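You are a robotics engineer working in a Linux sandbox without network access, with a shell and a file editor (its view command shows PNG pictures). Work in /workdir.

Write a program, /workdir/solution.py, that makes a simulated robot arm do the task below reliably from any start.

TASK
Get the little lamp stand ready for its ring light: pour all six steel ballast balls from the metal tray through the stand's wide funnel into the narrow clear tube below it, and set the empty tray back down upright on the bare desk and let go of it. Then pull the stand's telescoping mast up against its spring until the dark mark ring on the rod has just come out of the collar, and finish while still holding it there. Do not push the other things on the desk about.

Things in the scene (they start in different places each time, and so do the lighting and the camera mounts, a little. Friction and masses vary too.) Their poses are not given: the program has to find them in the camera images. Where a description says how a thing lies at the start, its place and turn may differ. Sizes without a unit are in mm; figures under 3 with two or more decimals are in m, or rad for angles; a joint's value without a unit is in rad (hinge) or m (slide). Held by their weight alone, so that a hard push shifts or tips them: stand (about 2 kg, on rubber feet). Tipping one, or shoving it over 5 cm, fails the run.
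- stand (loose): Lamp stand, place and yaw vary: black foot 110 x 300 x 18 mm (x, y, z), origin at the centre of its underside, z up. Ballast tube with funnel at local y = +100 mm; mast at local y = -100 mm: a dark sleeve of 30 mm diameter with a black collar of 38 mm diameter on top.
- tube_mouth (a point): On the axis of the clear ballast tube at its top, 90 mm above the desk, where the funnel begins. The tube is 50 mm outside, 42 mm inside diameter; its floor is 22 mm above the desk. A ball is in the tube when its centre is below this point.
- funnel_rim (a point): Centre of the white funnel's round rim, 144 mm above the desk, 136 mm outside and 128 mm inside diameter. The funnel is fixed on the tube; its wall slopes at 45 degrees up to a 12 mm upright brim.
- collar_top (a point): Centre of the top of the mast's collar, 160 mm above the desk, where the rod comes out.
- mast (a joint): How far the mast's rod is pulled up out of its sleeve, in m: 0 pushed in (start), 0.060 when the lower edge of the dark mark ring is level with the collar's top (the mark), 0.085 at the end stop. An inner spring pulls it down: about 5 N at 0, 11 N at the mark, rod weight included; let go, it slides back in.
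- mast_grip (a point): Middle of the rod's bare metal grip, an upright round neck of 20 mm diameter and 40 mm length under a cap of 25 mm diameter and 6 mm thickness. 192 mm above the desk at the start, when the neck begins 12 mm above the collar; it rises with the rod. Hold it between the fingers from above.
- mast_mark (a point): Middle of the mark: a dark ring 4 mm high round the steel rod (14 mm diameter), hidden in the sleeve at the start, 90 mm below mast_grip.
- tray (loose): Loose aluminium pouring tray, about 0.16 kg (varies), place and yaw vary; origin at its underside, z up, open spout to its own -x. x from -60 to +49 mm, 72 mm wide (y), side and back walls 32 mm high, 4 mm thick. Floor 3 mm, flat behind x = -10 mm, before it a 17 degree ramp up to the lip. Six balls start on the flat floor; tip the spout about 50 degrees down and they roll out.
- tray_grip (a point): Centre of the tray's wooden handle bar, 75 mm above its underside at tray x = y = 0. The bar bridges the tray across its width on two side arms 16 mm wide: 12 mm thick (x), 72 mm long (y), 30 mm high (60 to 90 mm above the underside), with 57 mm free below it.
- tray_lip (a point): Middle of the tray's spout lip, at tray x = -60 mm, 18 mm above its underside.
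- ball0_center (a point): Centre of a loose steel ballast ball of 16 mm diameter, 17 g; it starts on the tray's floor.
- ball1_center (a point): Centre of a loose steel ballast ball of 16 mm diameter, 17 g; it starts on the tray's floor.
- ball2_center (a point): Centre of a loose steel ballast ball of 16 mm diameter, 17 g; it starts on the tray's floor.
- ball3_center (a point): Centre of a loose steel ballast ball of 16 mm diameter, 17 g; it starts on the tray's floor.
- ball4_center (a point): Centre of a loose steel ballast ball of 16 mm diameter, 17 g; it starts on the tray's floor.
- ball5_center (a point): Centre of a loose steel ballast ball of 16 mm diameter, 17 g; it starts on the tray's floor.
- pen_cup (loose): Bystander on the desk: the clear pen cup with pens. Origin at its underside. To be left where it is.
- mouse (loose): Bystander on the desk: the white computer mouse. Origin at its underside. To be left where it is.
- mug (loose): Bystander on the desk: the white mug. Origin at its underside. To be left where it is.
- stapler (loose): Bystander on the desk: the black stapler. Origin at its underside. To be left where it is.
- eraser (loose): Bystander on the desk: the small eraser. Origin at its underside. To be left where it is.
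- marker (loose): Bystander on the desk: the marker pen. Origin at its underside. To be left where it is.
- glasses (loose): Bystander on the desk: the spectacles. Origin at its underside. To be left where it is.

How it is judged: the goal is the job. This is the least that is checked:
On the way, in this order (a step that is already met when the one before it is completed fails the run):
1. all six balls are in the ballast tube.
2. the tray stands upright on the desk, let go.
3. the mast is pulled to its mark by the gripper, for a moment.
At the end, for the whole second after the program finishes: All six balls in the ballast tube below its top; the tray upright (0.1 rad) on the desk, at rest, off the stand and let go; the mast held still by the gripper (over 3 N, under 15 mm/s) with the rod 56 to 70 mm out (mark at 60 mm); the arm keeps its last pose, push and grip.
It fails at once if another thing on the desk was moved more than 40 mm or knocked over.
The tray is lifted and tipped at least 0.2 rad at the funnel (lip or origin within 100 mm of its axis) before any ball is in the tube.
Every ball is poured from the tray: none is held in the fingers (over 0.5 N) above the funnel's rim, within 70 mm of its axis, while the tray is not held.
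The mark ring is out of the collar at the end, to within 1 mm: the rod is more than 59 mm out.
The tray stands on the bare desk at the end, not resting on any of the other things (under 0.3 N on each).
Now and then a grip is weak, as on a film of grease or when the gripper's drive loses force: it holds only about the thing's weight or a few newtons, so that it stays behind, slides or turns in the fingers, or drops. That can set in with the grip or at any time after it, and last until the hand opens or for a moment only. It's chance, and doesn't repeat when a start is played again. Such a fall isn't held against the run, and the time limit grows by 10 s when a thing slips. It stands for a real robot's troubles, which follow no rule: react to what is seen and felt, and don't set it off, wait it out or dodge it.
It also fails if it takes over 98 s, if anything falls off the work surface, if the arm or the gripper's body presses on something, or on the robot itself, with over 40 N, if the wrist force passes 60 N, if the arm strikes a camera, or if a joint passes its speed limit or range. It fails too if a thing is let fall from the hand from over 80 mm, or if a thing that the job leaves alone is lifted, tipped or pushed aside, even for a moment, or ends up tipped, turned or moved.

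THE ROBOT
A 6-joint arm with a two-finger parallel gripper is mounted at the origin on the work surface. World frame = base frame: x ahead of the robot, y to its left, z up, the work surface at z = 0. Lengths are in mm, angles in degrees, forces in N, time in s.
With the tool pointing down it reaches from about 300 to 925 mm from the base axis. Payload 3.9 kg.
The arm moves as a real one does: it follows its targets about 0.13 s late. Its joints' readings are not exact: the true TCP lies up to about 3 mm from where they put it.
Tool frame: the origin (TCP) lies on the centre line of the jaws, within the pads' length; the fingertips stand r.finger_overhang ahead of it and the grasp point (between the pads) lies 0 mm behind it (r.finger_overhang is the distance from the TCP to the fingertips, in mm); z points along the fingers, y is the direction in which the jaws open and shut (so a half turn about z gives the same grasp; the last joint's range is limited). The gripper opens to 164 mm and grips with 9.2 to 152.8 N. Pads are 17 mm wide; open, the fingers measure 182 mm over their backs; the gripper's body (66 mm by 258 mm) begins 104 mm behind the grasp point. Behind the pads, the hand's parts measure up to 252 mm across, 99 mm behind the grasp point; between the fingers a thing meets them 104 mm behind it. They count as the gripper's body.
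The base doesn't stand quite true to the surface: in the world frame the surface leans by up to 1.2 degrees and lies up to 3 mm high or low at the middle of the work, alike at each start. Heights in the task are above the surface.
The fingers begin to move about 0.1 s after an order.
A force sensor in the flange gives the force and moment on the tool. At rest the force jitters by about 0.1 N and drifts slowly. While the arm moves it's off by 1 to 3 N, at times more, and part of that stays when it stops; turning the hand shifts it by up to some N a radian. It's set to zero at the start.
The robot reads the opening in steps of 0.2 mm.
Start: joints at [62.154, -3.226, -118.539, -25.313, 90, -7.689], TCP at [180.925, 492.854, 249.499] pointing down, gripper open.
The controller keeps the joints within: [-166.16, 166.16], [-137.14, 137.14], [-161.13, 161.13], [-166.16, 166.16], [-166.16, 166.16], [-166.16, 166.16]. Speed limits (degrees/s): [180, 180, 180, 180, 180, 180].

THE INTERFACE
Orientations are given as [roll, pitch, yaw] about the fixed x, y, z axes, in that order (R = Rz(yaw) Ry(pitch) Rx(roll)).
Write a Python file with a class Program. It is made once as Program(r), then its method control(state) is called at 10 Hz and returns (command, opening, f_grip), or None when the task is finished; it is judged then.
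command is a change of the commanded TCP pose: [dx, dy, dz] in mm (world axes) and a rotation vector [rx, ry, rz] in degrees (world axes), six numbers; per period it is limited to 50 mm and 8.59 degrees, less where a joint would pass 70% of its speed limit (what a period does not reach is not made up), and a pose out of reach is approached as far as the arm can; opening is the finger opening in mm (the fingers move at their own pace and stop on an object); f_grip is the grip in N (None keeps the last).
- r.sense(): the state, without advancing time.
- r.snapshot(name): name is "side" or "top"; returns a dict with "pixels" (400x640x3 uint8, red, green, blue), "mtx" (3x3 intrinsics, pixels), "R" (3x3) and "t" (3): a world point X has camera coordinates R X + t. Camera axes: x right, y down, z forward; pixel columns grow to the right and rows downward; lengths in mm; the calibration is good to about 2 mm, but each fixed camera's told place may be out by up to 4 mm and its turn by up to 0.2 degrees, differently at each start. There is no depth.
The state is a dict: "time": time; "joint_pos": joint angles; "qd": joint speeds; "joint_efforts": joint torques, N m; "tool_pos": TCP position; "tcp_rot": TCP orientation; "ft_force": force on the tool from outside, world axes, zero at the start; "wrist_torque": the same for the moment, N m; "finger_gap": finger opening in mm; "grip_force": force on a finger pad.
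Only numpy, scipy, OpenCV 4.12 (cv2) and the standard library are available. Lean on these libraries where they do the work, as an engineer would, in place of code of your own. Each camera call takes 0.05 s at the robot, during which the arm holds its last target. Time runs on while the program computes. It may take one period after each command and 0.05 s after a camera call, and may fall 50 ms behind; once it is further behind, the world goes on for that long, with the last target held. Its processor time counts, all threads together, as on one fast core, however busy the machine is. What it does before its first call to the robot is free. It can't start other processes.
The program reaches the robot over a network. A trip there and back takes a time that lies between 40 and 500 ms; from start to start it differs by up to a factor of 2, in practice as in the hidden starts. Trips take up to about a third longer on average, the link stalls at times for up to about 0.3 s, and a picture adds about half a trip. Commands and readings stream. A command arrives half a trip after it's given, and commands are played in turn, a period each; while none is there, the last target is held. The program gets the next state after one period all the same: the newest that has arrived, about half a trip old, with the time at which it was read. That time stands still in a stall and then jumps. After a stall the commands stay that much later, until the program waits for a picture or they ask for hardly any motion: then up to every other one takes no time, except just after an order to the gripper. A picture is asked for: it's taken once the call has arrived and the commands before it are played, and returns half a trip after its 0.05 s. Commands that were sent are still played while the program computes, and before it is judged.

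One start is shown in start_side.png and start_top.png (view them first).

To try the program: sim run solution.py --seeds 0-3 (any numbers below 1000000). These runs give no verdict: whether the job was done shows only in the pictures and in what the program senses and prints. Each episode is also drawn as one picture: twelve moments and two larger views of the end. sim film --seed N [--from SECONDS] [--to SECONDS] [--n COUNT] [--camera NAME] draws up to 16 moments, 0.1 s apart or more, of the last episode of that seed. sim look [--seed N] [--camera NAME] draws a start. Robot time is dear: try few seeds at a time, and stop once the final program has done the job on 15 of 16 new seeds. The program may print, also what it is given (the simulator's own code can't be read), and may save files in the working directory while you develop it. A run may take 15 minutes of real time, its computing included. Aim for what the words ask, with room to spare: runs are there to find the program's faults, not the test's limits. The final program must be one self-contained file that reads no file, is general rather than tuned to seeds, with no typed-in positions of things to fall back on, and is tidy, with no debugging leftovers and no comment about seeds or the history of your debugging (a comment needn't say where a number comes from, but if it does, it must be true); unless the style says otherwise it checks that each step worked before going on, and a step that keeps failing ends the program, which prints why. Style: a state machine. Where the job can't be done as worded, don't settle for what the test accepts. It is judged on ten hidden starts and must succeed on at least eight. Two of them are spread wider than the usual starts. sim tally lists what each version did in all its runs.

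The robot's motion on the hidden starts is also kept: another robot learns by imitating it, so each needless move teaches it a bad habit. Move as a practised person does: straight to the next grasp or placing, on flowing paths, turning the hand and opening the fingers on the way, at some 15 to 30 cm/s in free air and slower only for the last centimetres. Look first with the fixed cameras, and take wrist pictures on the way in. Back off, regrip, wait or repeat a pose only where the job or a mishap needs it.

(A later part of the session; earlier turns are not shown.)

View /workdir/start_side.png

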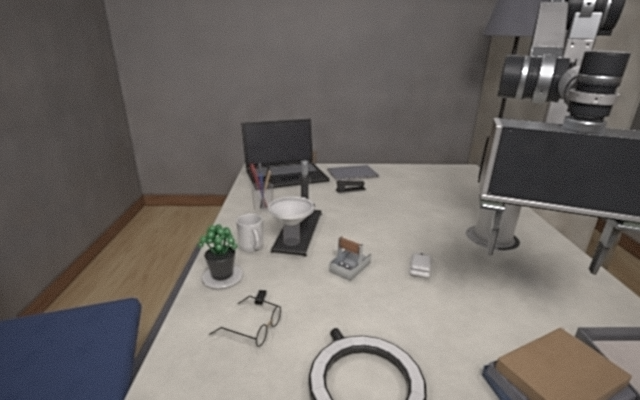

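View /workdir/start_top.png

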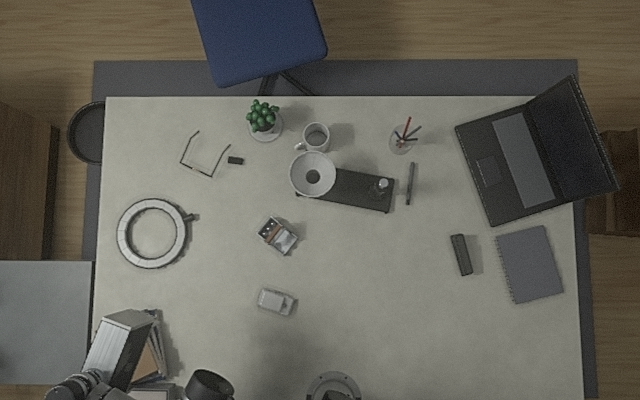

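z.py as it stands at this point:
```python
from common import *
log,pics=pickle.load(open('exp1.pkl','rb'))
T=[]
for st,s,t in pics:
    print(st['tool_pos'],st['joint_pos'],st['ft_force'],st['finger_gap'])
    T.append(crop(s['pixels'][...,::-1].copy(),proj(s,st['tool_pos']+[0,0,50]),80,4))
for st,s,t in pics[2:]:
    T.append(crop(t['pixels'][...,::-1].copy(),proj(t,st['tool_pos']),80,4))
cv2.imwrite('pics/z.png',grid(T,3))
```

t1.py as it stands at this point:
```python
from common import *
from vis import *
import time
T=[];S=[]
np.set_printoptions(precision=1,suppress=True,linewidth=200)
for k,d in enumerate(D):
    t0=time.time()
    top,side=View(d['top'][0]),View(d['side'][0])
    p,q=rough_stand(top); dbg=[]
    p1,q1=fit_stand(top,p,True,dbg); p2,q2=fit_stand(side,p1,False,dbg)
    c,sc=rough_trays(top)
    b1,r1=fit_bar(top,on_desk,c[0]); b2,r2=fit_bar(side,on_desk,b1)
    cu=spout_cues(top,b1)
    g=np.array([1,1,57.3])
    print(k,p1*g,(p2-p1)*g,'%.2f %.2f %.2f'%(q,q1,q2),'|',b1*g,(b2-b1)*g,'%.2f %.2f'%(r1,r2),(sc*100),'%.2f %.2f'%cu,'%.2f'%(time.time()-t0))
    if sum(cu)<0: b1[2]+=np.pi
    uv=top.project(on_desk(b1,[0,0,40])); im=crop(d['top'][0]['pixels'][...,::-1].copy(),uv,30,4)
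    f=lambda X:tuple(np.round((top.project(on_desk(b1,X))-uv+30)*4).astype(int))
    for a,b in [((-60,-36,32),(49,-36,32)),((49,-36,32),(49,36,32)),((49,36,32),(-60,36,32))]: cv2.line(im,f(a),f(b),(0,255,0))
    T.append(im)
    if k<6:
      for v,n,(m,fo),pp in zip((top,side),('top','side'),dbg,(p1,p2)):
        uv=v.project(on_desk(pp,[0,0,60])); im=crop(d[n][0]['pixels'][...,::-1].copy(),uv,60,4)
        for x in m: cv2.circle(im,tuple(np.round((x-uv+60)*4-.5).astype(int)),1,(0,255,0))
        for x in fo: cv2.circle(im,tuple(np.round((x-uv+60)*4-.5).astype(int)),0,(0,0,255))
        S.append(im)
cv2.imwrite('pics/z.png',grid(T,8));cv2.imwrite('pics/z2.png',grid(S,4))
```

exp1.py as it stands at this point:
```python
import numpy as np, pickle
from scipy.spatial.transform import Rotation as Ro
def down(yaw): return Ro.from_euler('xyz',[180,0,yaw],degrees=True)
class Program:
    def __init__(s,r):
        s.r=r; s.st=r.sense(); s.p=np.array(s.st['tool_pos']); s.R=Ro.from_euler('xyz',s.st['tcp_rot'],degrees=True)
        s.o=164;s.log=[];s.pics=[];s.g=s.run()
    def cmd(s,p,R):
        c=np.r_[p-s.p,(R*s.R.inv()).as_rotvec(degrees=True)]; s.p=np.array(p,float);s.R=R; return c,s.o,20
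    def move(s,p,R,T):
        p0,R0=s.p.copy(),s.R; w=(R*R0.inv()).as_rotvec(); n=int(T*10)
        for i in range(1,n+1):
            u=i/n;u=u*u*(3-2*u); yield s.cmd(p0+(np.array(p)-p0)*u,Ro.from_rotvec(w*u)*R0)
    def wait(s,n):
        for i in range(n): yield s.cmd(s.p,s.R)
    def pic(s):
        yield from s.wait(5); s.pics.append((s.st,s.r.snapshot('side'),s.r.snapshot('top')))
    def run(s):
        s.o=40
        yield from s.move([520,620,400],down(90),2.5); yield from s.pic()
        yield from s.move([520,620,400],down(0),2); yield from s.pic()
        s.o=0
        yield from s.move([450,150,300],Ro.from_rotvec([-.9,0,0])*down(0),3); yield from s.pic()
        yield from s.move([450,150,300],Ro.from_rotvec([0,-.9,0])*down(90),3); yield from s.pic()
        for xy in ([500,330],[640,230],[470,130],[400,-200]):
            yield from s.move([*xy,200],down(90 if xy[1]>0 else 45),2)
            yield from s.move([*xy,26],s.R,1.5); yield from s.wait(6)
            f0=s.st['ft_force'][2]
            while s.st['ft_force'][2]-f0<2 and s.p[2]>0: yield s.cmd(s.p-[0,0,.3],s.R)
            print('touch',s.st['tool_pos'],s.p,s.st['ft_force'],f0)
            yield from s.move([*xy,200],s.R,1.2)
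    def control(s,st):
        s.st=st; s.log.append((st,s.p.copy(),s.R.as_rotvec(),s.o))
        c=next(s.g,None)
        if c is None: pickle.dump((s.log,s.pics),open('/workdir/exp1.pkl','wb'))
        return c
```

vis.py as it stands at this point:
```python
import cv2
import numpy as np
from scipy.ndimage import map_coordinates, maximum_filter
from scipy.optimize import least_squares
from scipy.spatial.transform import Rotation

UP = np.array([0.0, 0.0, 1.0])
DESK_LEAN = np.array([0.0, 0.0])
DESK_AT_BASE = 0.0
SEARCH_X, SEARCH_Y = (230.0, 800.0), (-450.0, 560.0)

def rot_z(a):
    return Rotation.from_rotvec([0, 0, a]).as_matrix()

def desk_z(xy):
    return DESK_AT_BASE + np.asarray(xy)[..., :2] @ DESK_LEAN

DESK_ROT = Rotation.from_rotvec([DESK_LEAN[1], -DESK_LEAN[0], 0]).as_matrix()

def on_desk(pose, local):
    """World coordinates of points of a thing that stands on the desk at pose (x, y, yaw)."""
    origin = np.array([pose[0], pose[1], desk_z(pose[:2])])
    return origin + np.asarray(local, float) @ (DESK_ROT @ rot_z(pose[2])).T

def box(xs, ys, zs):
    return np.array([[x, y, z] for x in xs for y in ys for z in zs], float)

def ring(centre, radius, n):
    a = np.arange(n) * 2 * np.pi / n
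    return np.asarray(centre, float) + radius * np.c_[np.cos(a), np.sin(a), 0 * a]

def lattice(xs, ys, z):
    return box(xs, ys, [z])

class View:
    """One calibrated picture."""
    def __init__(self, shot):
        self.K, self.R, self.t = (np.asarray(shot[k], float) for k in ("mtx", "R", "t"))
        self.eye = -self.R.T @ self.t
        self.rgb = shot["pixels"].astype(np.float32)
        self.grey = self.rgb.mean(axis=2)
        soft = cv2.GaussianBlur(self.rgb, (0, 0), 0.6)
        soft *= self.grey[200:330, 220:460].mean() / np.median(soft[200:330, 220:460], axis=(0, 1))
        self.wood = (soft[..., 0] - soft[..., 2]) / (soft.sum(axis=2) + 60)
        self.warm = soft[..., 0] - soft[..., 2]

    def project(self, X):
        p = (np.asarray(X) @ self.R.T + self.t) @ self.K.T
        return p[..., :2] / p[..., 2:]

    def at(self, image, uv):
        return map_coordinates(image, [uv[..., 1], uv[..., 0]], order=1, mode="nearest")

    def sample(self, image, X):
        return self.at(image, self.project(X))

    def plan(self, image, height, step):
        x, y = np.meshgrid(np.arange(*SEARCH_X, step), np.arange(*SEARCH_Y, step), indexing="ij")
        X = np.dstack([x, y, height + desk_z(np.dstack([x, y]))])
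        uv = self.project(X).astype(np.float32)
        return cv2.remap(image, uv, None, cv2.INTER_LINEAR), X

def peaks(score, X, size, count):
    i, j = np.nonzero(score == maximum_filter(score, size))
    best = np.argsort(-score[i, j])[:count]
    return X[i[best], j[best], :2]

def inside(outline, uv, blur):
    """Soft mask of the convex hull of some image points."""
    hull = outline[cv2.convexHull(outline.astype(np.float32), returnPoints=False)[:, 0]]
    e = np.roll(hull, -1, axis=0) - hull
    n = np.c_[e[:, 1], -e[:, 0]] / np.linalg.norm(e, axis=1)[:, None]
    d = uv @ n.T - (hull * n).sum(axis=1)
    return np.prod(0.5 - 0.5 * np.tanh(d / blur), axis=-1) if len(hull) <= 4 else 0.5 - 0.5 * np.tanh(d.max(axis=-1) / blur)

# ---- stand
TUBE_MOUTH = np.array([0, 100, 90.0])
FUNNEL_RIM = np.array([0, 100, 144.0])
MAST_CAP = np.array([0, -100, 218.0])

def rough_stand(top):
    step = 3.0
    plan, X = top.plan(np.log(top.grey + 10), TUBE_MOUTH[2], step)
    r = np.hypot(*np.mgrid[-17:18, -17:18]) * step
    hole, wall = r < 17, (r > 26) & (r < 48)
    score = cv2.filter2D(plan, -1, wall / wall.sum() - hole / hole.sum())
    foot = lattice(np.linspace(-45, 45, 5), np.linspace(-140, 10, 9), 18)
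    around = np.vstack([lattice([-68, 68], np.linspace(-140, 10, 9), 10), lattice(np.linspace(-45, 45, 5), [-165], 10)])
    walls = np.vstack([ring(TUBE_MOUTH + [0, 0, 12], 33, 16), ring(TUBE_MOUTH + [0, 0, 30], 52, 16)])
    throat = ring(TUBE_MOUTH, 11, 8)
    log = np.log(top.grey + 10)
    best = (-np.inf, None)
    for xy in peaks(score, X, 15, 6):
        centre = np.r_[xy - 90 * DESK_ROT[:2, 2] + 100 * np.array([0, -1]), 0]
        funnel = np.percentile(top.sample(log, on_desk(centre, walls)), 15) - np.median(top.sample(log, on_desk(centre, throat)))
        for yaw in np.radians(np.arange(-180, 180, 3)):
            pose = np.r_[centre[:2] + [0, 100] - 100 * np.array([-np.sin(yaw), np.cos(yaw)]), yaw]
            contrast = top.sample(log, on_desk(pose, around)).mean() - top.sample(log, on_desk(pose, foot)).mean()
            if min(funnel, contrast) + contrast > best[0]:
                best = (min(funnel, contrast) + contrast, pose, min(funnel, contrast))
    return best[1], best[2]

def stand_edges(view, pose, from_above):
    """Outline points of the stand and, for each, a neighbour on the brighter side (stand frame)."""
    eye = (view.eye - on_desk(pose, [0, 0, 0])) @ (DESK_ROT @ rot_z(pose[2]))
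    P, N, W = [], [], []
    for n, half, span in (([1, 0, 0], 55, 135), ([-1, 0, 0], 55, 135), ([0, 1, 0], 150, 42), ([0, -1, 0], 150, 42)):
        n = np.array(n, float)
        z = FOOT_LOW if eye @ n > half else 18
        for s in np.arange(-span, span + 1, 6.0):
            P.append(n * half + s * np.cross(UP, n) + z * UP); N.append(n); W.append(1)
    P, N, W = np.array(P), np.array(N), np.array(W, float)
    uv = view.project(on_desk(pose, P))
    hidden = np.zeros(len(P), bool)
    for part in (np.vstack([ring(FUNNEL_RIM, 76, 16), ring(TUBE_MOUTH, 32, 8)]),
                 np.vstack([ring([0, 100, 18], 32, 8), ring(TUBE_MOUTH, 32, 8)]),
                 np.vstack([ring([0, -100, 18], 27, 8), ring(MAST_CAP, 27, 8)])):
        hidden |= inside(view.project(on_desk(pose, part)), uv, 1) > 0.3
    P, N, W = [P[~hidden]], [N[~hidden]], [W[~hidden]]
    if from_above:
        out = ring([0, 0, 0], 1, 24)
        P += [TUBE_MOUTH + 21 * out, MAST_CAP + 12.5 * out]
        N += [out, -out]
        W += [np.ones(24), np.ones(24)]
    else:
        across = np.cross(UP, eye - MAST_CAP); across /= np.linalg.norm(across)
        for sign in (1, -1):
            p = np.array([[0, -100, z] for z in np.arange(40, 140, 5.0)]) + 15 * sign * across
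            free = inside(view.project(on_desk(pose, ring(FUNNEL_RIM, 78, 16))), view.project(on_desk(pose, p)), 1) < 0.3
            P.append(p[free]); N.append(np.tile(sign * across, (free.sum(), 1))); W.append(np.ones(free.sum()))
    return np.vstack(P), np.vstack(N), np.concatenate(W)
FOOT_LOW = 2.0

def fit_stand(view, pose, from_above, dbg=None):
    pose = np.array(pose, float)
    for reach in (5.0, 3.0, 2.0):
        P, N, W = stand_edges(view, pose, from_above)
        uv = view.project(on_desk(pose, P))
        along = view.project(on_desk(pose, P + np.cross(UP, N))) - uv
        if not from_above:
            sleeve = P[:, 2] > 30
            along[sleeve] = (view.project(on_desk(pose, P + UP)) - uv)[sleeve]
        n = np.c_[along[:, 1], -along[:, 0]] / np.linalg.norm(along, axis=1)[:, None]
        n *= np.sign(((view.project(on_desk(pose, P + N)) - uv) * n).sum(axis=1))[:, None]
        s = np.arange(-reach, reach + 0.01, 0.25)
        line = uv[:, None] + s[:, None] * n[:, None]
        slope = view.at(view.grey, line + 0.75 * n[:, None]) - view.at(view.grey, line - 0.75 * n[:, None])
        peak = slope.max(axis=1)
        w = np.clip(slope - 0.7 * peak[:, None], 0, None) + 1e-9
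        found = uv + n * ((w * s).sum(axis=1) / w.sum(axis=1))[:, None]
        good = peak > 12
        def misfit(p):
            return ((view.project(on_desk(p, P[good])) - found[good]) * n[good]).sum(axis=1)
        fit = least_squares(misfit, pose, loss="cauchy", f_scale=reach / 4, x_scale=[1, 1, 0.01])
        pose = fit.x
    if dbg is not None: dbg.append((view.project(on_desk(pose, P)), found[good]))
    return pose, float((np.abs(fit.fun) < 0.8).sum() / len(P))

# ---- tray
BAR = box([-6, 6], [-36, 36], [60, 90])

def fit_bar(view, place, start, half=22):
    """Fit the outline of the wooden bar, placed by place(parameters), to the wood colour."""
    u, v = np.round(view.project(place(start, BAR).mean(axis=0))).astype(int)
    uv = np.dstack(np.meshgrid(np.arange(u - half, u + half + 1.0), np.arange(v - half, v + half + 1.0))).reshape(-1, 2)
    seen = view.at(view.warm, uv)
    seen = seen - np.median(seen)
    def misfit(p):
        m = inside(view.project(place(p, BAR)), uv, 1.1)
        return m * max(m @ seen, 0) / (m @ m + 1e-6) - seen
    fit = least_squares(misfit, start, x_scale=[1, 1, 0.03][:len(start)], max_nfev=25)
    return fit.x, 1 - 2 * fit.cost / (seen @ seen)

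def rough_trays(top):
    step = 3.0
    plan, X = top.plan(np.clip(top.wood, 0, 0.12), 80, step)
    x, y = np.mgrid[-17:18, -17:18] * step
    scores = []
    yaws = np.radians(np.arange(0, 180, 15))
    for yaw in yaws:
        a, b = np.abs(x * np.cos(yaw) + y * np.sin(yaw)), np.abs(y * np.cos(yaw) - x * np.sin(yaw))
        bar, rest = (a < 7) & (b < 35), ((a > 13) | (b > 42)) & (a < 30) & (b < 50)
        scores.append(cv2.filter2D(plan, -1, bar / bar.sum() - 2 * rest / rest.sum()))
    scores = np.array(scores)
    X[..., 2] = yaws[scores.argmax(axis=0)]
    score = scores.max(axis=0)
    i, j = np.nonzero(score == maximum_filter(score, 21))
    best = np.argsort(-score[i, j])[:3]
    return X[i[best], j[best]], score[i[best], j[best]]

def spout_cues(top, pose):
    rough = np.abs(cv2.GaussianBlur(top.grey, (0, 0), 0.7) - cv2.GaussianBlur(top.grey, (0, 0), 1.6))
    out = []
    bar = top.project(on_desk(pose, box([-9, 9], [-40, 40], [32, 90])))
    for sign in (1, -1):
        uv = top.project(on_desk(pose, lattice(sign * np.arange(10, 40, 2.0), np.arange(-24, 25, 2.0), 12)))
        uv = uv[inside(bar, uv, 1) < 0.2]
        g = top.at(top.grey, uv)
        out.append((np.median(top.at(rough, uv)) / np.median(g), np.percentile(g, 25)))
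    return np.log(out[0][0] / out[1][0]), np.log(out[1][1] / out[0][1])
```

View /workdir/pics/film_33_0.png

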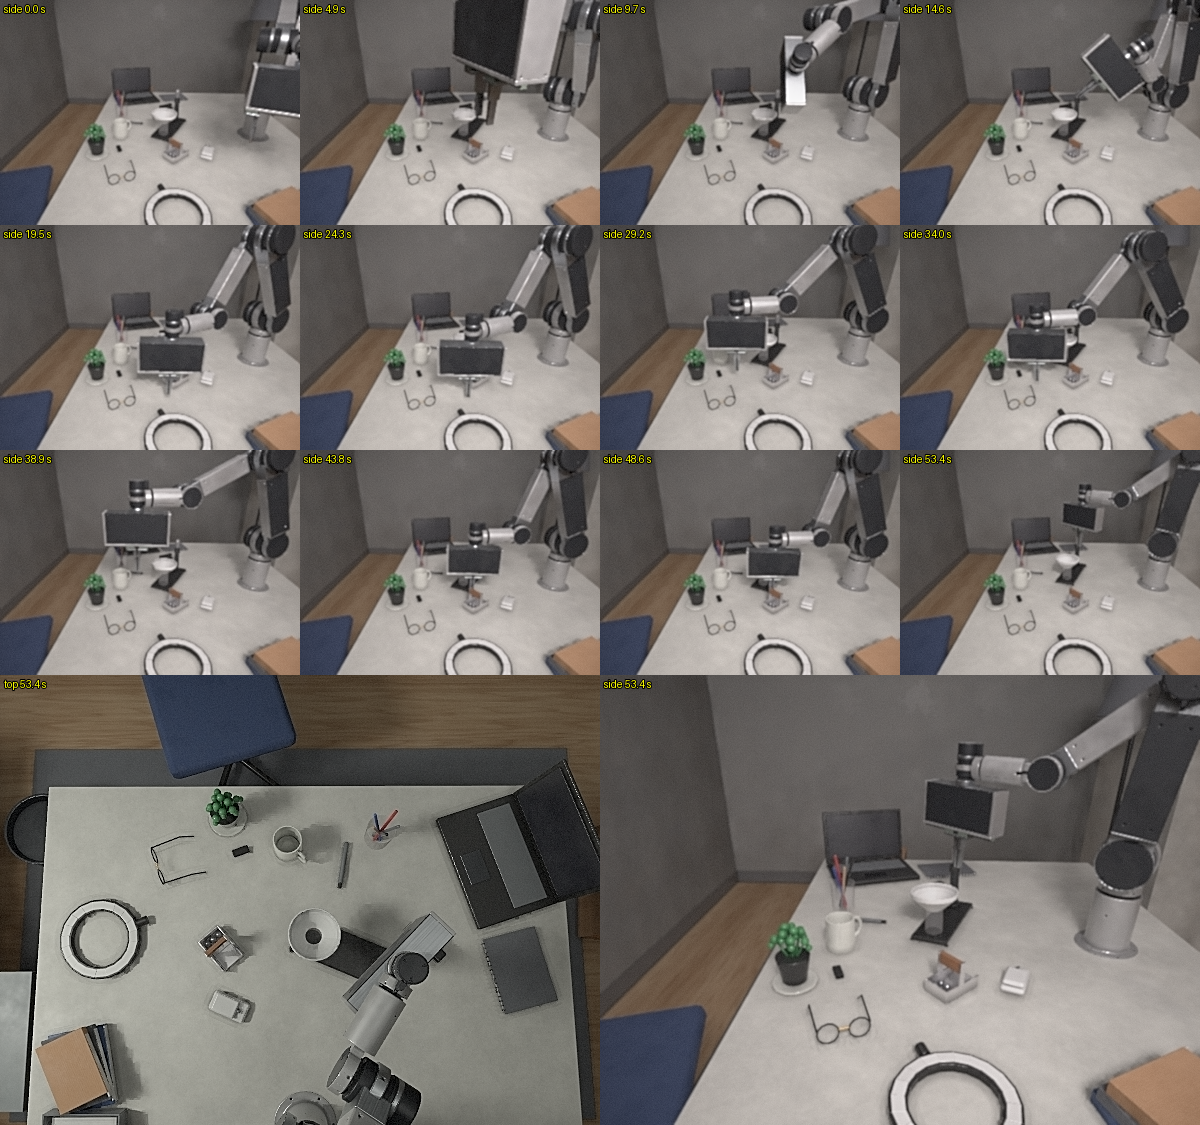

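```bash
cd /workdir; python3 - <<'E'
s=open('exp1.py').read()
s=s.replace('[520,620,400]','[430,560,330]')
s=s.replace("for xy in ([500,330],[640,230],[470,130],[400,-200]):","for xy in ([340,60],[340,-250],[620,-190]):")
s=s.replace("s.move([*xy,200],down(90 if xy[1]>0 else 45),2)","s.move([*xy,280],down(0),2.5)").replace("s.move([*xy,26],s.R,1.5)","s.move([*xy,20],s.R,2)").replace("s.move([*xy,200],s.R,1.2)","s.move([*xy,280],s.R,1.5)")
s=s.replace("if c is None: pickle","if c is None or len(s.log)%100==0: pickle")
open('exp1.py','w').write(s)
E
sim run exp1.py --seeds 0; python3 z.py
```

View /workdir/pics/z.png

```text
seed 0: stopped at 23.94 s: the force at the wrist passed 60 N (23.94 s)
  peaks (forces smoothed over 0.04 s; joint_speed as a share of its limit): {'wrist_N': 61.93, 'joint_speed': 0.63}
  printed:
    touch [359.82445139  71.59563881  15.71006004] [340.   60.    5.9] [-13.95705347  -7.29604791  28.12507308] -0.11162214893475628
seed 0 drawn, picture: /workdir/pics/film_34_0.png
1 run
[430.09230441 560.39334883 330.46003857] [ 46.77454485  17.64629857 -80.77019561  -8.46788159  90.0339027
 -43.23047357] [-3.21136428  0.14199727 -0.48842701] 39.928
[430.47031929 560.13306554 330.41007394] [ 46.76688347  17.66635238 -80.73978537  -8.43987606  89.96387036
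  46.79720815] [ 6.46854307 -6.99004923 -0.29897142] 39.928
[450.19355841 150.41132949 300.47315612] [ 33.41722107   7.6578481  -95.77047726  21.27486148  49.11635989
  46.67196846] [ 6.25536526 -7.62303187 -1.25914263] 0.434
[467.68839563 161.35342169 308.68245888] [  20.37168979   16.2572923  -161.053528   -136.58593175   73.86673802
  -76.8641057 ] [-2.55552315  0.03862396 -1.03193256] 0.434
```

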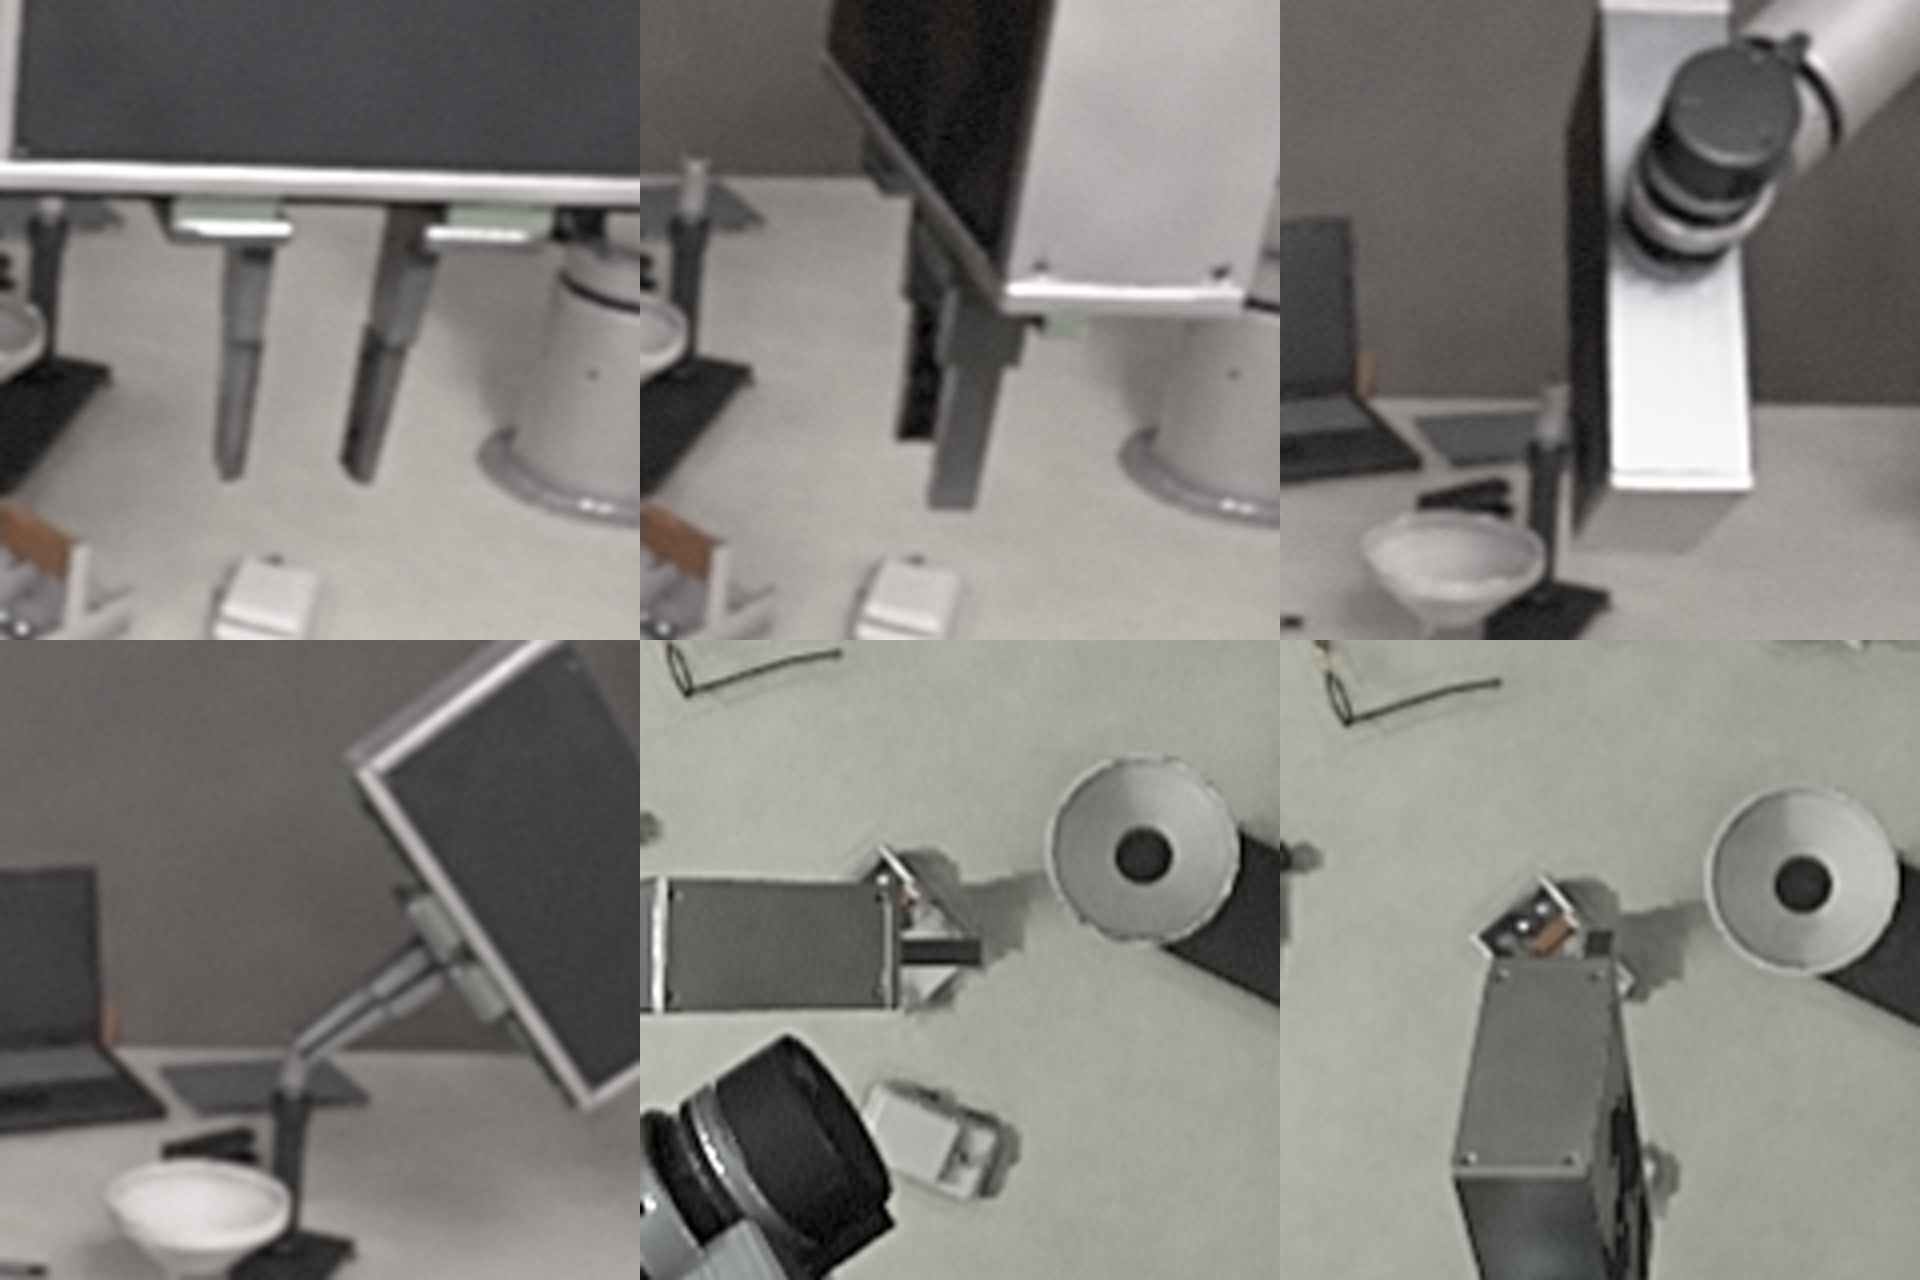

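```bash
cd /workdir; cat > kin.py <<'E'
import pickle,numpy as np,itertools
from scipy.spatial.transform import Rotation as Ro
from scipy.optimize import least_squares
np.set_printoptions(precision=2,suppress=True,linewidth=200)
log,pics=pickle.load(open('exp1.pkl','rb'))
Q=np.radians([l[0]['joint_pos'] for l in log]);P=np.array([l[0]['tool_pos'] for l in log]);R=Ro.from_euler('xyz',[l[0]['tcp_rot'] for l in log],degrees=True)
def r(ax,a): return Ro.from_euler(ax,a)
def fk(Q,p,s5,s6):
    R1=r('z',Q[:,0]);R2=R1*r('y',Q[:,1]);R3=R2*r('y',-Q[:,2]);R4=R3*r('y',Q[:,3]);R5=R4*r('z',s5*Q[:,4])
    ax=R5.apply([0,-s5*1.,0])  # tool axis
    pos=R1.apply([p[5],p[3],p[0]])+R2.apply([p[7],0,p[1]])+R3.apply([p[8],0,p[2]])+R4.apply([0,0,p[4]])+ax*p[6]
    return pos,R5,ax
for s5 in(1,-1):
    f=least_squares(lambda p:(fk(Q,p,s5,1)[0]-P).ravel(),np.ones(9)*100)
    print(s5,f.x,np.abs(f.fun).max(),np.abs(fk(Q,f.x,s5,1)[2]-R.apply([0,0,1])).max())
    R5=fk(Q,f.x,s5,1)[1]
    print((R5.inv()*R*r('z',-Q[:,5])).as_matrix()[[0,150]])
F=np.array([l[0]['ft_force'] for l in log]);M=R.as_matrix()
A=(M-M[0]).reshape(-1,3); b=np.linalg.lstsq(A,F.ravel())[0];print(b,(F-(M-M[0])@b).std(0))
for i in range(0,len(log),3): 
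    l=log[i];print(i,round(l[0]['time'],2),l[0]['tool_pos'],l[1],l[0]['finger_gap'],F[i],F[i]-(M[i]-M[0])@b,l[0]['wrist_torque'])
E
python3 kin.py
```

```text
1 [273.52 422.98 355.59  70.23 222.65  -0.   294.29  -0.     0.  ] 7.958078640513122e-13 7.533036694429285e-16
[[[ 0. -1.  0.]
  [-0. -0. -1.]
  [ 1.  0. -0.]]

 [[-0. -1. -0.]
  [ 0.  0. -1.]
  [ 1.  0.  0.]]]
-1 [  5.43 369.01 272.12  10.69 194.77  88.92  13.94 -12.86 -44.64] 173.9766338293547 1.229786927723199
[[[-0.    1.   -0.  ]
  [ 0.    0.    1.  ]
  [ 1.    0.   -0.  ]]

 [[-0.    1.    0.02]
  [ 0.   -0.02  1.  ]
  [ 1.    0.   -0.  ]]]
[ 7.98 -1.34  0.31] [0.49 0.42 0.44]
0 0.0 [180.75 492.5  249.06] [180.75 492.5  249.06] 164.052 [0. 0. 0.] [0. 0. 0.] [-0. -0.  0.]
3 0.25 [181.7  492.83 249.72] [190.66 495.19 252.27] 154.938 [-0.81 -0.47 -0.36] [-0.79 -0.47 -0.36] [-0.03  0.06  0.  ]
6 0.56 [197.39 497.36 254.99] [216.93 502.3  260.8 ] 109.80199999999999 [-1.58  0.28 -0.7 ] [-1.39  0.25 -0.71] [-0.01  0.07 -0.01]
9 0.85 [226.47 505.28 264.3 ] [254.4  512.45 272.97] 66.18499999999999 [-0.88 -0.63 -0.1 ] [-0.37 -0.71 -0.11] [-0.01  0.05 -0.01]
12 1.15 [265.76 515.92 277.1 ] [297.9  524.23 287.1 ] 40.145 [-1.24 -0.02 -0.41] [-0.29 -0.14 -0.42] [-0.    0.06  0.  ]
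15 1.46 [311.12 528.11 291.73] [342.26 536.24 301.51] 39.928 [-1.84 -0.18 -0.89] [-0.36 -0.32 -0.9 ] [-0.    0.06  0.01]
18 1.76 [354.64 539.84 305.83] [382.32 547.09 314.52] 39.928 [-2.48  0.4  -0.95] [-0.51  0.27 -0.96] [0.02 0.07 0.  ]
21 2.06 [392.44 549.93 318.04] [412.9  555.37 324.45] 39.928 [-2.74  0.14 -0.29] [-0.34  0.06 -0.3 ] [-0.    0.08  0.01]
24 2.36 [419.13 557.07 326.67] [428.84 559.68 329.62] 39.928 [-3.21  0.37 -0.76] [-0.51  0.32 -0.77] [-0.    0.07  0.01]
27 2.66 [429.61 560.17 330.22] [430. 560. 330.] 39.928 [-2.89  0.16 -0.13] [-0.06  0.13 -0.15] [-0.    0.07  0.03]
30 2.96 [430.09 560.39 330.46] [430. 560. 330.] 39.928 [-3.21  0.14 -0.49] [-0.38  0.11 -0.5 ] [-0.01  0.11  0.01]
33 3.64 [430.18 560.35 330.49] [430. 560. 330.] 39.928 [-3.26 -0.38 -0.96] [-0.55 -0.43 -0.98] [-0.02  0.1   0.01]
36 3.93 [430.15 560.35 330.45] [430. 560. 330.] 39.928 [-2.87  0.53 -0.89] [-1.26  0.39 -0.91] [0.01 0.09 0.  ]
39 4.24 [430.16 560.35 330.39] [430. 560. 330.] 39.928 [ 0.24 -0.71  0.37] [-0.37 -0.57  0.35] [-0.03 -0.01  0.01]
42 4.54 [430.16 560.34 330.4 ] [430. 560. 330.] 39.928 [ 2.79 -0.69 -0.46] [-0.3   0.59 -0.48] [-0.04 -0.11 -0.02]
45 4.84 [430.15 560.33 330.44] [430. 560. 330.] 39.928 [ 4.63 -3.29 -0.02] [-0.43 -0.09 -0.03] [-0.13 -0.16 -0.05]
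48 5.13 [430.19 560.37 330.43] [430. 560. 330.] 39.928 [ 5.12 -5.6  -0.78] [-0.98 -0.44 -0.79] [-0.2  -0.21 -0.07]
51 5.44 [430.19 560.39 330.44] [430. 560. 330.] 39.928 [ 5.78 -6.94  0.14] [-0.68 -0.51  0.14] [-0.26 -0.22 -0.07]
54 5.74 [430.4  560.17 330.44] [430. 560. 330.] 39.928 [ 6.47 -6.81 -0.25] [-0.02 -0.19 -0.26] [-0.25 -0.22 -0.07]
57 6.42 [430.17 560.14 330.31] [430.25 554.78 329.62] 39.711 [ 6.09 -6.68 -0.61] [-0.39 -0.07 -0.63] [-0.23 -0.22 -0.09]
60 6.72 [430.61 549.94 329.88] [431.48 529.63 327.78] 2.8209999999999997 [ 6.95 -6.    0.36] [0.46 0.61 0.37] [-0.12 -0.23 -0.05]
63 7.02 [432.23 520.08 327.59] [433.51 488.08 324.74] 0.434 [ 6.37 -6.26 -0.09] [-0.12  0.39  0.01] [ 0.01 -0.23 -0.06]
66 7.33 [434.55 473.58 324.05] [436.09 435.06 320.86] 0.434 [ 6.94 -6.07 -0.33] [ 0.45  0.63 -0.1 ] [ 0.23 -0.23 -0.03]
69 7.62 [437.24 418.31 319.93] [439.   375.47 316.5 ] 0.434 [ 6.09 -6.2  -1.42] [-0.4   0.58 -1.04] [ 0.51 -0.23 -0.01]
72 7.92 [440.17 357.96 315.63] [441.99 314.24 312.02] 0.434 [ 6.19 -6.06 -0.1 ] [-0.3   0.82  0.42] [ 0.79 -0.23  0.02]
75 8.22 [443.09 297.33 311.2 ] [444.81 256.3  307.78] 0.434 [ 5.98 -6.7   0.08] [-0.51  0.3   0.75] [ 1.08 -0.22  0.03]
78 8.53 [445.75 241.42 307.13] [447.24 206.55 304.14] 0.434 [ 6.06 -6.67 -1.39] [-0.42  0.45 -0.61] [ 1.33 -0.22  0.05]
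81 8.82 [447.97 196.25 303.83] [449.03 169.92 301.46] 0.434 [ 6.06 -6.89 -1.7 ] [-0.43  0.34 -0.85] [ 1.53 -0.19  0.07]
84 9.12 [449.52 163.46 301.37] [449.93 151.34 300.1 ] 0.434 [ 6.56 -7.47 -0.4 ] [ 0.07 -0.15  0.5 ] [ 1.65 -0.2   0.09]
87 9.43 [450.14 151.05 300.49] [450. 150. 300.] 0.434 [ 6.3  -7.66 -1.06] [-0.19 -0.3  -0.15] [ 1.7  -0.19  0.09]
90 9.72 [450.19 150.41 300.47] [450. 150. 300.] 0.434 [ 6.26 -7.62 -1.26] [-0.23 -0.27 -0.34] [ 1.68 -0.21  0.09]
93 10.47 [450.08 149.67 300.32] [450. 150. 300.] 0.434 [ 7.14 -7.07 -0.86] [0.65 0.25 0.06] [ 1.7  -0.2   0.12]
96 10.77 [450.23 150.05 300.35] [450. 150. 300.] 0.434 [ 6.09 -6.77 -0.53] [-0.33 -0.    0.39] [ 1.71 -0.06  0.09]
99 11.07 [450.32 150.21 300.3 ] [450. 150. 300.] 0.434 [ 6.38 -5.62 -1.22] [ 0.19  0.08 -0.3 ] [1.71 0.21 0.07]
102 11.37 [450.58 150.48 300.14] [450. 150. 300.] 0.434 [ 5.31 -4.57 -0.7 ] [-0.32 -0.26  0.22] [1.64 0.57 0.04]
105 11.67 [450.98 150.89 299.77] [450. 150. 300.] 0.434 [ 4.72 -3.33 -0.78] [ 0.06 -0.49  0.14] [1.48 0.97 0.03]
108 11.96 [451.08 151.41 300.45] [450. 150. 300.] 0.434 [ 4.12 -1.69 -1.31] [ 0.77 -0.11 -0.41] [1.22 1.34 0.03]
111 12.27 [450.65 150.94 300.39] [450. 150. 300.] 0.434 [ 1.15 -0.5  -1.22] [-0.59  0.13 -0.32] [0.88 1.65 0.  ]
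114 12.57 [450.38 150.52 300.74] [450. 150. 300.] 0.434 [ 0.25  0.6  -1.07] [ 0.05  0.73 -0.16] [ 0.53  1.83 -0.02]
117 12.87 [458.28 155.78 305.23] [450. 150. 300.] 0.434 [-1.47 -0.47 -0.88] [-0.41 -0.51  0.06] [ 0.22  1.92 -0.01]
120 13.17 [465.69 160.31 308.92] [450. 150. 300.] 0.434 [-2.37  0.03 -0.58] [-0.53 -0.01  0.37] [0.05 1.95 0.  ]
123 13.47 [467.62 161.33 308.83] [450. 150. 300.] 0.434 [-2.87  0.19 -1.12] [-0.83  0.16 -0.17] [-0.    1.99  0.02]
126 14.14 [467.72 161.32 308.6 ] [449.49 149.58 299.91] 0.434 [-2.6  -0.03 -1.2 ] [-0.55 -0.06 -0.25] [0.01 1.98 0.01]
129 14.44 [465.17 159.06 306.9 ] [442.45 143.83 298.63] 0.434 [-1.32  0.34 -1.33] [ 0.53  0.29 -0.49] [0.05 1.91 0.02]
132 14.74 [455.63 151.5  303.97] [428.96 132.78 296.17] 0.434 [-0.49  0.11 -0.67] [ 0.45  0.02 -0.28] [0.18 1.77 0.02]
135 15.03 [441.65 140.23 300.77] [411.28 118.32 292.96] 0.434 [ 0.71 -0.23  0.32] [ 0.18 -0.12  0.1 ] [0.34 1.51 0.02]
138 15.34 [422.94 124.92 297.2 ] [391.7 102.3 289.4] 0.434 [ 2.34 -0.59 -0.18] [-0.08  0.28 -0.92] [ 0.43  1.11 -0.  ]
141 15.64 [403.03 108.73 293.64] [372.5   86.59 285.91] 0.434 [ 5.74 -2.14  0.55] [ 1.57  0.05 -0.4 ] [ 0.4   0.63 -0.03]
144 15.94 [384.01  93.43 290.33] [355.97  73.06 282.9 ] 0.434 [ 6.18 -3.28  0.7 ] [ 0.72  0.54 -0.07] [ 0.2   0.22 -0.04]
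147 16.23 [368.81  81.29 287.76] [344.37  63.58 280.79] 0.434 [ 6.49 -5.17  0.31] [ 0.33  0.13 -0.09] [-0.02 -0.06 -0.06]
150 16.54 [359.01  73.29 287.17] [340.  60. 280.] 0.434 [ 6.69 -6.19 -0.13] [ 0.25  0.15 -0.18] [-0.22 -0.24 -0.09]
153 16.84 [357.81  71.34 286.54] [340.   60.  264.2] 0.434 [ 7.13 -6.34  0.89] [0.65 0.27 0.92] [-0.25 -0.26 -0.07]
156 17.13 [357.85  71.32 263.38] [340.    60.   223.84] 0.434 [ 6.35 -6.51  1.55] [-0.14  0.1   1.59] [-0.25 -0.25 -0.06]
159 17.44 [358.09  71.33 217.22] [340.    60.   169.44] 0.434 [ 6.15 -7.37 -0.43] [-0.33 -0.76 -0.39] [-0.28 -0.25 -0.09]
162 17.73 [358.33  71.33 162.61] [340.    60.   111.52] 0.434 [ 5.85 -6.37 -0.03] [-0.63  0.24  0.01] [-0.25 -0.24 -0.07]
165 18.04 [358.37  71.31 104.27] [340.    60.    60.62] 0.434 [ 6.68 -6.48  0.1 ] [0.19 0.13 0.14] [-0.23 -0.29 -0.08]
168 18.34 [358.    71.33  57.74] [340.    60.    27.28] 0.434 [ 6.31 -7.03 -0.06] [-0.18 -0.42 -0.02] [-0.28 -0.25 -0.08]
171 18.64 [357.54  71.28  31.78] [340.  60.  20.] 0.434 [ 5.86 -6.37 -0.43] [-0.62  0.24 -0.38] [-0.27 -0.24 -0.08]
174 18.94 [357.69  71.3   28.55] [340.  60.  20.] 0.434 [ 6.62 -7.06  0.24] [ 0.13 -0.45  0.27] [-0.26 -0.25 -0.08]
177 19.24 [357.64  71.3   28.49] [340.   60.   19.7] 0.434 [ 6.34 -6.52  0.1 ] [-0.15  0.09  0.14] [-0.26 -0.24 -0.08]
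180 19.54 [357.59  71.33  27.85] [340.   60.   18.8] 0.434 [ 6.69 -6.78  0.24] [ 0.2  -0.17  0.28] [-0.25 -0.26 -0.08]
183 19.84 [357.58  71.33  26.94] [340.   60.   17.9] 0.434 [ 6.74 -6.33  0.2 ] [0.26 0.29 0.24] [-0.24 -0.26 -0.06]
186 20.14 [357.6   71.3   26.06] [340.  60.  17.] 0.434 [ 6.43 -6.55  0.49] [-0.06  0.06  0.52] [-0.24 -0.26 -0.08]
189 20.44 [357.6   71.28  25.17] [340.   60.   16.1] 0.434 [ 6.92 -6.49  0.25] [0.43 0.12 0.29] [-0.27 -0.27 -0.07]
192 20.73 [357.6   71.27  24.29] [340.   60.   15.2] 0.434 [ 6.81 -6.25  0.19] [0.32 0.36 0.23] [-0.25 -0.27 -0.08]
195 21.04 [357.82  71.26  23.44] [340.   60.   14.3] 0.434 [ 6.36 -6.68  0.34] [-0.12 -0.07  0.37] [-0.26 -0.26 -0.07]
198 21.34 [358.35  71.27  22.73] [340.   60.   13.4] 0.434 [ 6.36 -6.54  0.49] [-0.13  0.08  0.52] [-0.25 -0.25 -0.08]
```

```bash
cd /workdir; python3 - <<'E'
s=open('vis.py').read()
s=s.replace("DESK_LEAN = np.array([0.0, 0.0])","DESK_LEAN = np.array([-0.011, 0.005])").replace("DESK_AT_BASE = 0.0","DESK_AT_BASE = 8.5")
s=s.replace("self.wood = (soft[..., 0] - soft[..., 2]) / (soft.sum(axis=2) + 60)","self.wood = np.minimum(soft[..., 0] - soft[..., 1], 2.5 * (soft[..., 1] - soft[..., 2])) / (soft.sum(axis=2) + 60)")
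s=s.replace("0, 0.12), 80","0, 0.08), 80")
open('vis.py','w').write(s)
E
python3 t1.py > t1.out; cat t1.out
```

```text
0 [592.9 -59.1  -2.6] [ 0.2 -8.2  0.8] 0.79 0.89 0.62 | [367.7 337.8  87. ] [ 2.2 -9.2 -0.7] 0.90 0.86 [4.7 1.1 0.3] 2.02 0.50 0.32
1 [482.6 -46.9 -26.6] [-2.  -0.5 -0.2] 0.81 1.00 0.69 | [479.8 239.8  42. ] [  0.4  -4.  -11.6] 0.84 0.88 [5.1 0.3 0.1] 1.97 0.69 0.21
2 [502.   18.7   9.5] [-1.4  4.8  0.2] 0.89 1.00 0.65 | [520.5 320.4  20. ] [  4.  -11.5  -7.2] 0.86 0.76 [4.5 1.6 0.3] 1.78 0.74 0.19
3 [587.7   2.9 -10. ] [ 0.2 -1.   2.4] 0.89 0.96 0.64 | [388.6 323.8  19.5] [  5.4 -12.6  -7.6] 0.71 0.75 [3.3 1.2 0.2] -2.31 -0.97 0.18
4 [532.9   4.7  13.2] [3.7 3.  0.4] 0.83 0.97 0.68 | [469.6 357.4  30.2] [ 6.6 -4.1 -9.5] 0.85 0.84 [3.7 1.3 0.2] -2.09 -0.78 0.20
5 [630.8   3.7   9.4] [-3.  -1.6  0. ] 0.92 1.00 0.66 | [578.4 337.   88.9] [-3.1  1.2  2.6] 0.47 0.88 [3.4 0.8 0.2] 2.18 2.03 0.19
6 [527.4   3.9  11.5] [-1.5  0.6 -0.3] 0.66 1.00 0.62 | [589.7 236.  149.2] [-6.  -6.8  5.3] 0.85 0.87 [3.  1.  0.2] -1.93 -0.48 0.20
7 [ 618.8 -195.6   -0.6] [ 3.8 -0.8  0.1] 0.87 0.90 0.60 | [601.5 218.8 121.2] [-5.  -2.7 13.8] 0.72 0.84 [3.5 1.  0.3] -2.24 -0.78 0.20
8 [ 496.9 -114.9    7.9] [-3.9 -7.9  0. ] 0.83 1.00 0.64 | [452.7 253.8 141.7] [-12.8 -21.8   7.8] 0.67 0.48 [3.2 1.  0.3] -2.12 -0.48 0.20
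9 [ 447.6 -182.6   16.6] [-1.2  8.5  0.3] 0.90 0.89 0.70 | [599.1 214.8 154.5] [-8.3 -5.4  4.4] 0.68 0.75 [3.4 1.4 0.2] -1.84 -0.41 0.20
10 [ 589.8 -141.   -17.8] [1.4 6.5 0.4] 0.71 0.99 0.68 | [411.  269.1 101. ] [-4.6  1.7 10. ] 0.45 0.78 [3.1 0.7 0.3] 1.54 1.46 0.20
11 [ 534.1 -137.8  -42.9] [ 8.  -4.2 -0. ] 0.96 0.95 0.65 | [542.5 326.8  22. ] [ 12.3 -15.4  -6.2] 0.86 0.78 [4.7 1.6 0.3] -2.46 -0.76 0.20
12 [479.5 -62.7   2. ] [ 0.9 -6.3  0.2] 0.84 1.00 0.66 | [488.1 324.5  25.6] [  4.4 -11.8  -6.9] 0.81 0.84 [5.  0.9 0.4] 2.15 1.72 0.20
13 [539.3 -70.  -34.6] [-3.4 -5.2  0.2] 0.65 1.00 0.61 | [428.6 378.3 130.2] [-13.  -16.7   9.2] 0.82 0.68 [3.2 1.2 0.2] -1.97 -0.32 0.20
14 [ 526.8 -194.7   -4.7] [ 4.7 -5.1  0.2] 0.94 0.91 0.64 | [382.7 352.2 159.5] [ -8.7 -45.8   0.5] 0.78 0.42 [3.6 0.8 0.3] 1.52 0.35 0.21
15 [ 577.3 -133.1  -27.4] [-1.1 -0.8  0.4] 0.55 1.00 0.72 | [454.  237.2  19.7] [ 1.9 -7.3 -8.2] 0.88 0.86 [3.1 0.9 0.2] -1.78 -0.36 0.20
16 [ 420.6 -156.4   -5.5] [ 3.9 -6.2  0.2] 0.89 0.94 0.67 | [517.7 311.5  15.2] [  7.5 -15.2  -5.1] 0.87 0.81 [5.3 0.7 0.3] -2.52 -0.74 0.19
17 [541.7 -96.1  -4.6] [  6.3 -13.2   0.1] 0.56 0.97 0.61 | [479.4 293.5  11. ] [  4.8 -41.3  -4.4] 0.73 0.36 [2.3 0.8 0.3] 1.80 0.26 0.20
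18 [515.5  21.9   3.2] [-1.5  3.   0.1] 0.85 0.99 0.65 | [583.2 286.5  74.6] [-0.8  5.1  1.6] 0.26 0.80 [3.3 0.8 0.2] 2.04 1.97 0.19
19 [ 556.  -104.7  -16.3] [ 4.3 -9.1 -0. ] 0.73 0.99 0.66 | [379.4 344.    6.5] [  2.3 -30.7  -2.1] 0.49 0.59 [2.3 0.8 0.2] 1.13 0.32 0.19
20 [ 614.5 -102.2    0.9] [ 3.3 -1.4  1.1] 0.86 0.97 0.59 | [451.9 169.2  15.7] [  6.9 -16.6  -6.1] 0.71 0.66 [3.  1.2 0.4] 1.95 0.65 0.22
21 [516.6 -17.4   0.4] [-4.6 -2.  -1.6] 0.51 1.00 0.45 | [563.6 234.3  30.4] [-3.2 -9.9 -7.7] 0.86 0.84 [3.2 1.2 0.2] -1.72 -0.61 0.20
22 [540.3 -22.4   4.2] [-1.1 -0.9  0.1] 1.01 0.99 0.71 | [430.8 297.4  58.3] [  6.5  -9.1 -11.5] 0.57 0.57 [3.7 0.7 0.3] 2.49 0.70 0.20
23 [ 531.9 -144.1  -40.1] [ 1.2 -0.8  0.5] 0.89 0.99 0.65 | [549.3 337.3  92.2] [-4.9  0.4 -1. ] 0.46 0.82 [3.3 1.8 0.3] 2.08 1.47 0.19
24 [611.4  26.1  16. ] [  3.3 -14.3   0.2] 0.77 0.98 0.70 | [477.5 263.7  75.4] [  4.5 -10.1   2.2] 0.59 0.87 [4.3 1.6 0.2] 1.46 1.45 0.20
25 [565.1 -69.   22. ] [-0.3 -2.1 -0.3] 0.55 0.96 0.69 | [382.7 301.5 118. ] [-3.6 -2.2  8.8] 0.79 0.81 [3.  1.6 0.2] -1.96 -0.31 0.19
26 [ 438.9 -134.5   13.2] [ 6.  -1.3  0.5] 0.69 0.89 0.75 | [582.5 231.6   4.4] [  9.  -32.7   4.7] 0.85 0.55 [3.4 1.1 0.3] -1.80 -0.47 0.22
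27 [563.8 -31.2  -3.8] [-5.6  5.3 -0. ] 0.90 1.00 0.62 | [505.5 310.4   4.8] [ -6.3 -26.2  -0.3] 0.80 0.49 [4.2 1.4 0.3] -2.10 -0.26 0.21
28 [ 473.7 -102.1  -13.8] [ 2.3 -2.3 -0.1] 0.79 1.00 0.68 | [530.1 334.8  -5.9] [ -2.4 -43.9  -3.1] 0.60 0.37 [3.7 1.2 0.2] -1.29 -0.43 0.21
29 [548.5  33.4 -20.9] [-0.   2.5 -0.2] 0.92 1.00 0.68 | [396.4 336.2  89.3] [-1.   5.7  6.1] 0.92 0.90 [5.2 1.5 0.2] -3.00 -0.59 0.20
30 [608.7  38.7  13.2] [ 11.  -29.5  -0.3] 0.65 0.98 0.58 | [552.2 295.4  80.7] [ 7.5 -3.6 -1.7] 0.90 0.93 [4.4 1.1 0.2] 1.39 0.65 0.21
31 [513.1 -80.5  -3.8] [-7.4 -7.8 -0.4] 0.89 0.96 0.60 | [519.7 310.5  53.9] [ -5.9  -8.9 -10.3] 0.83 0.87 [3.9 0.6 0.4] 2.12 1.28 0.21
```

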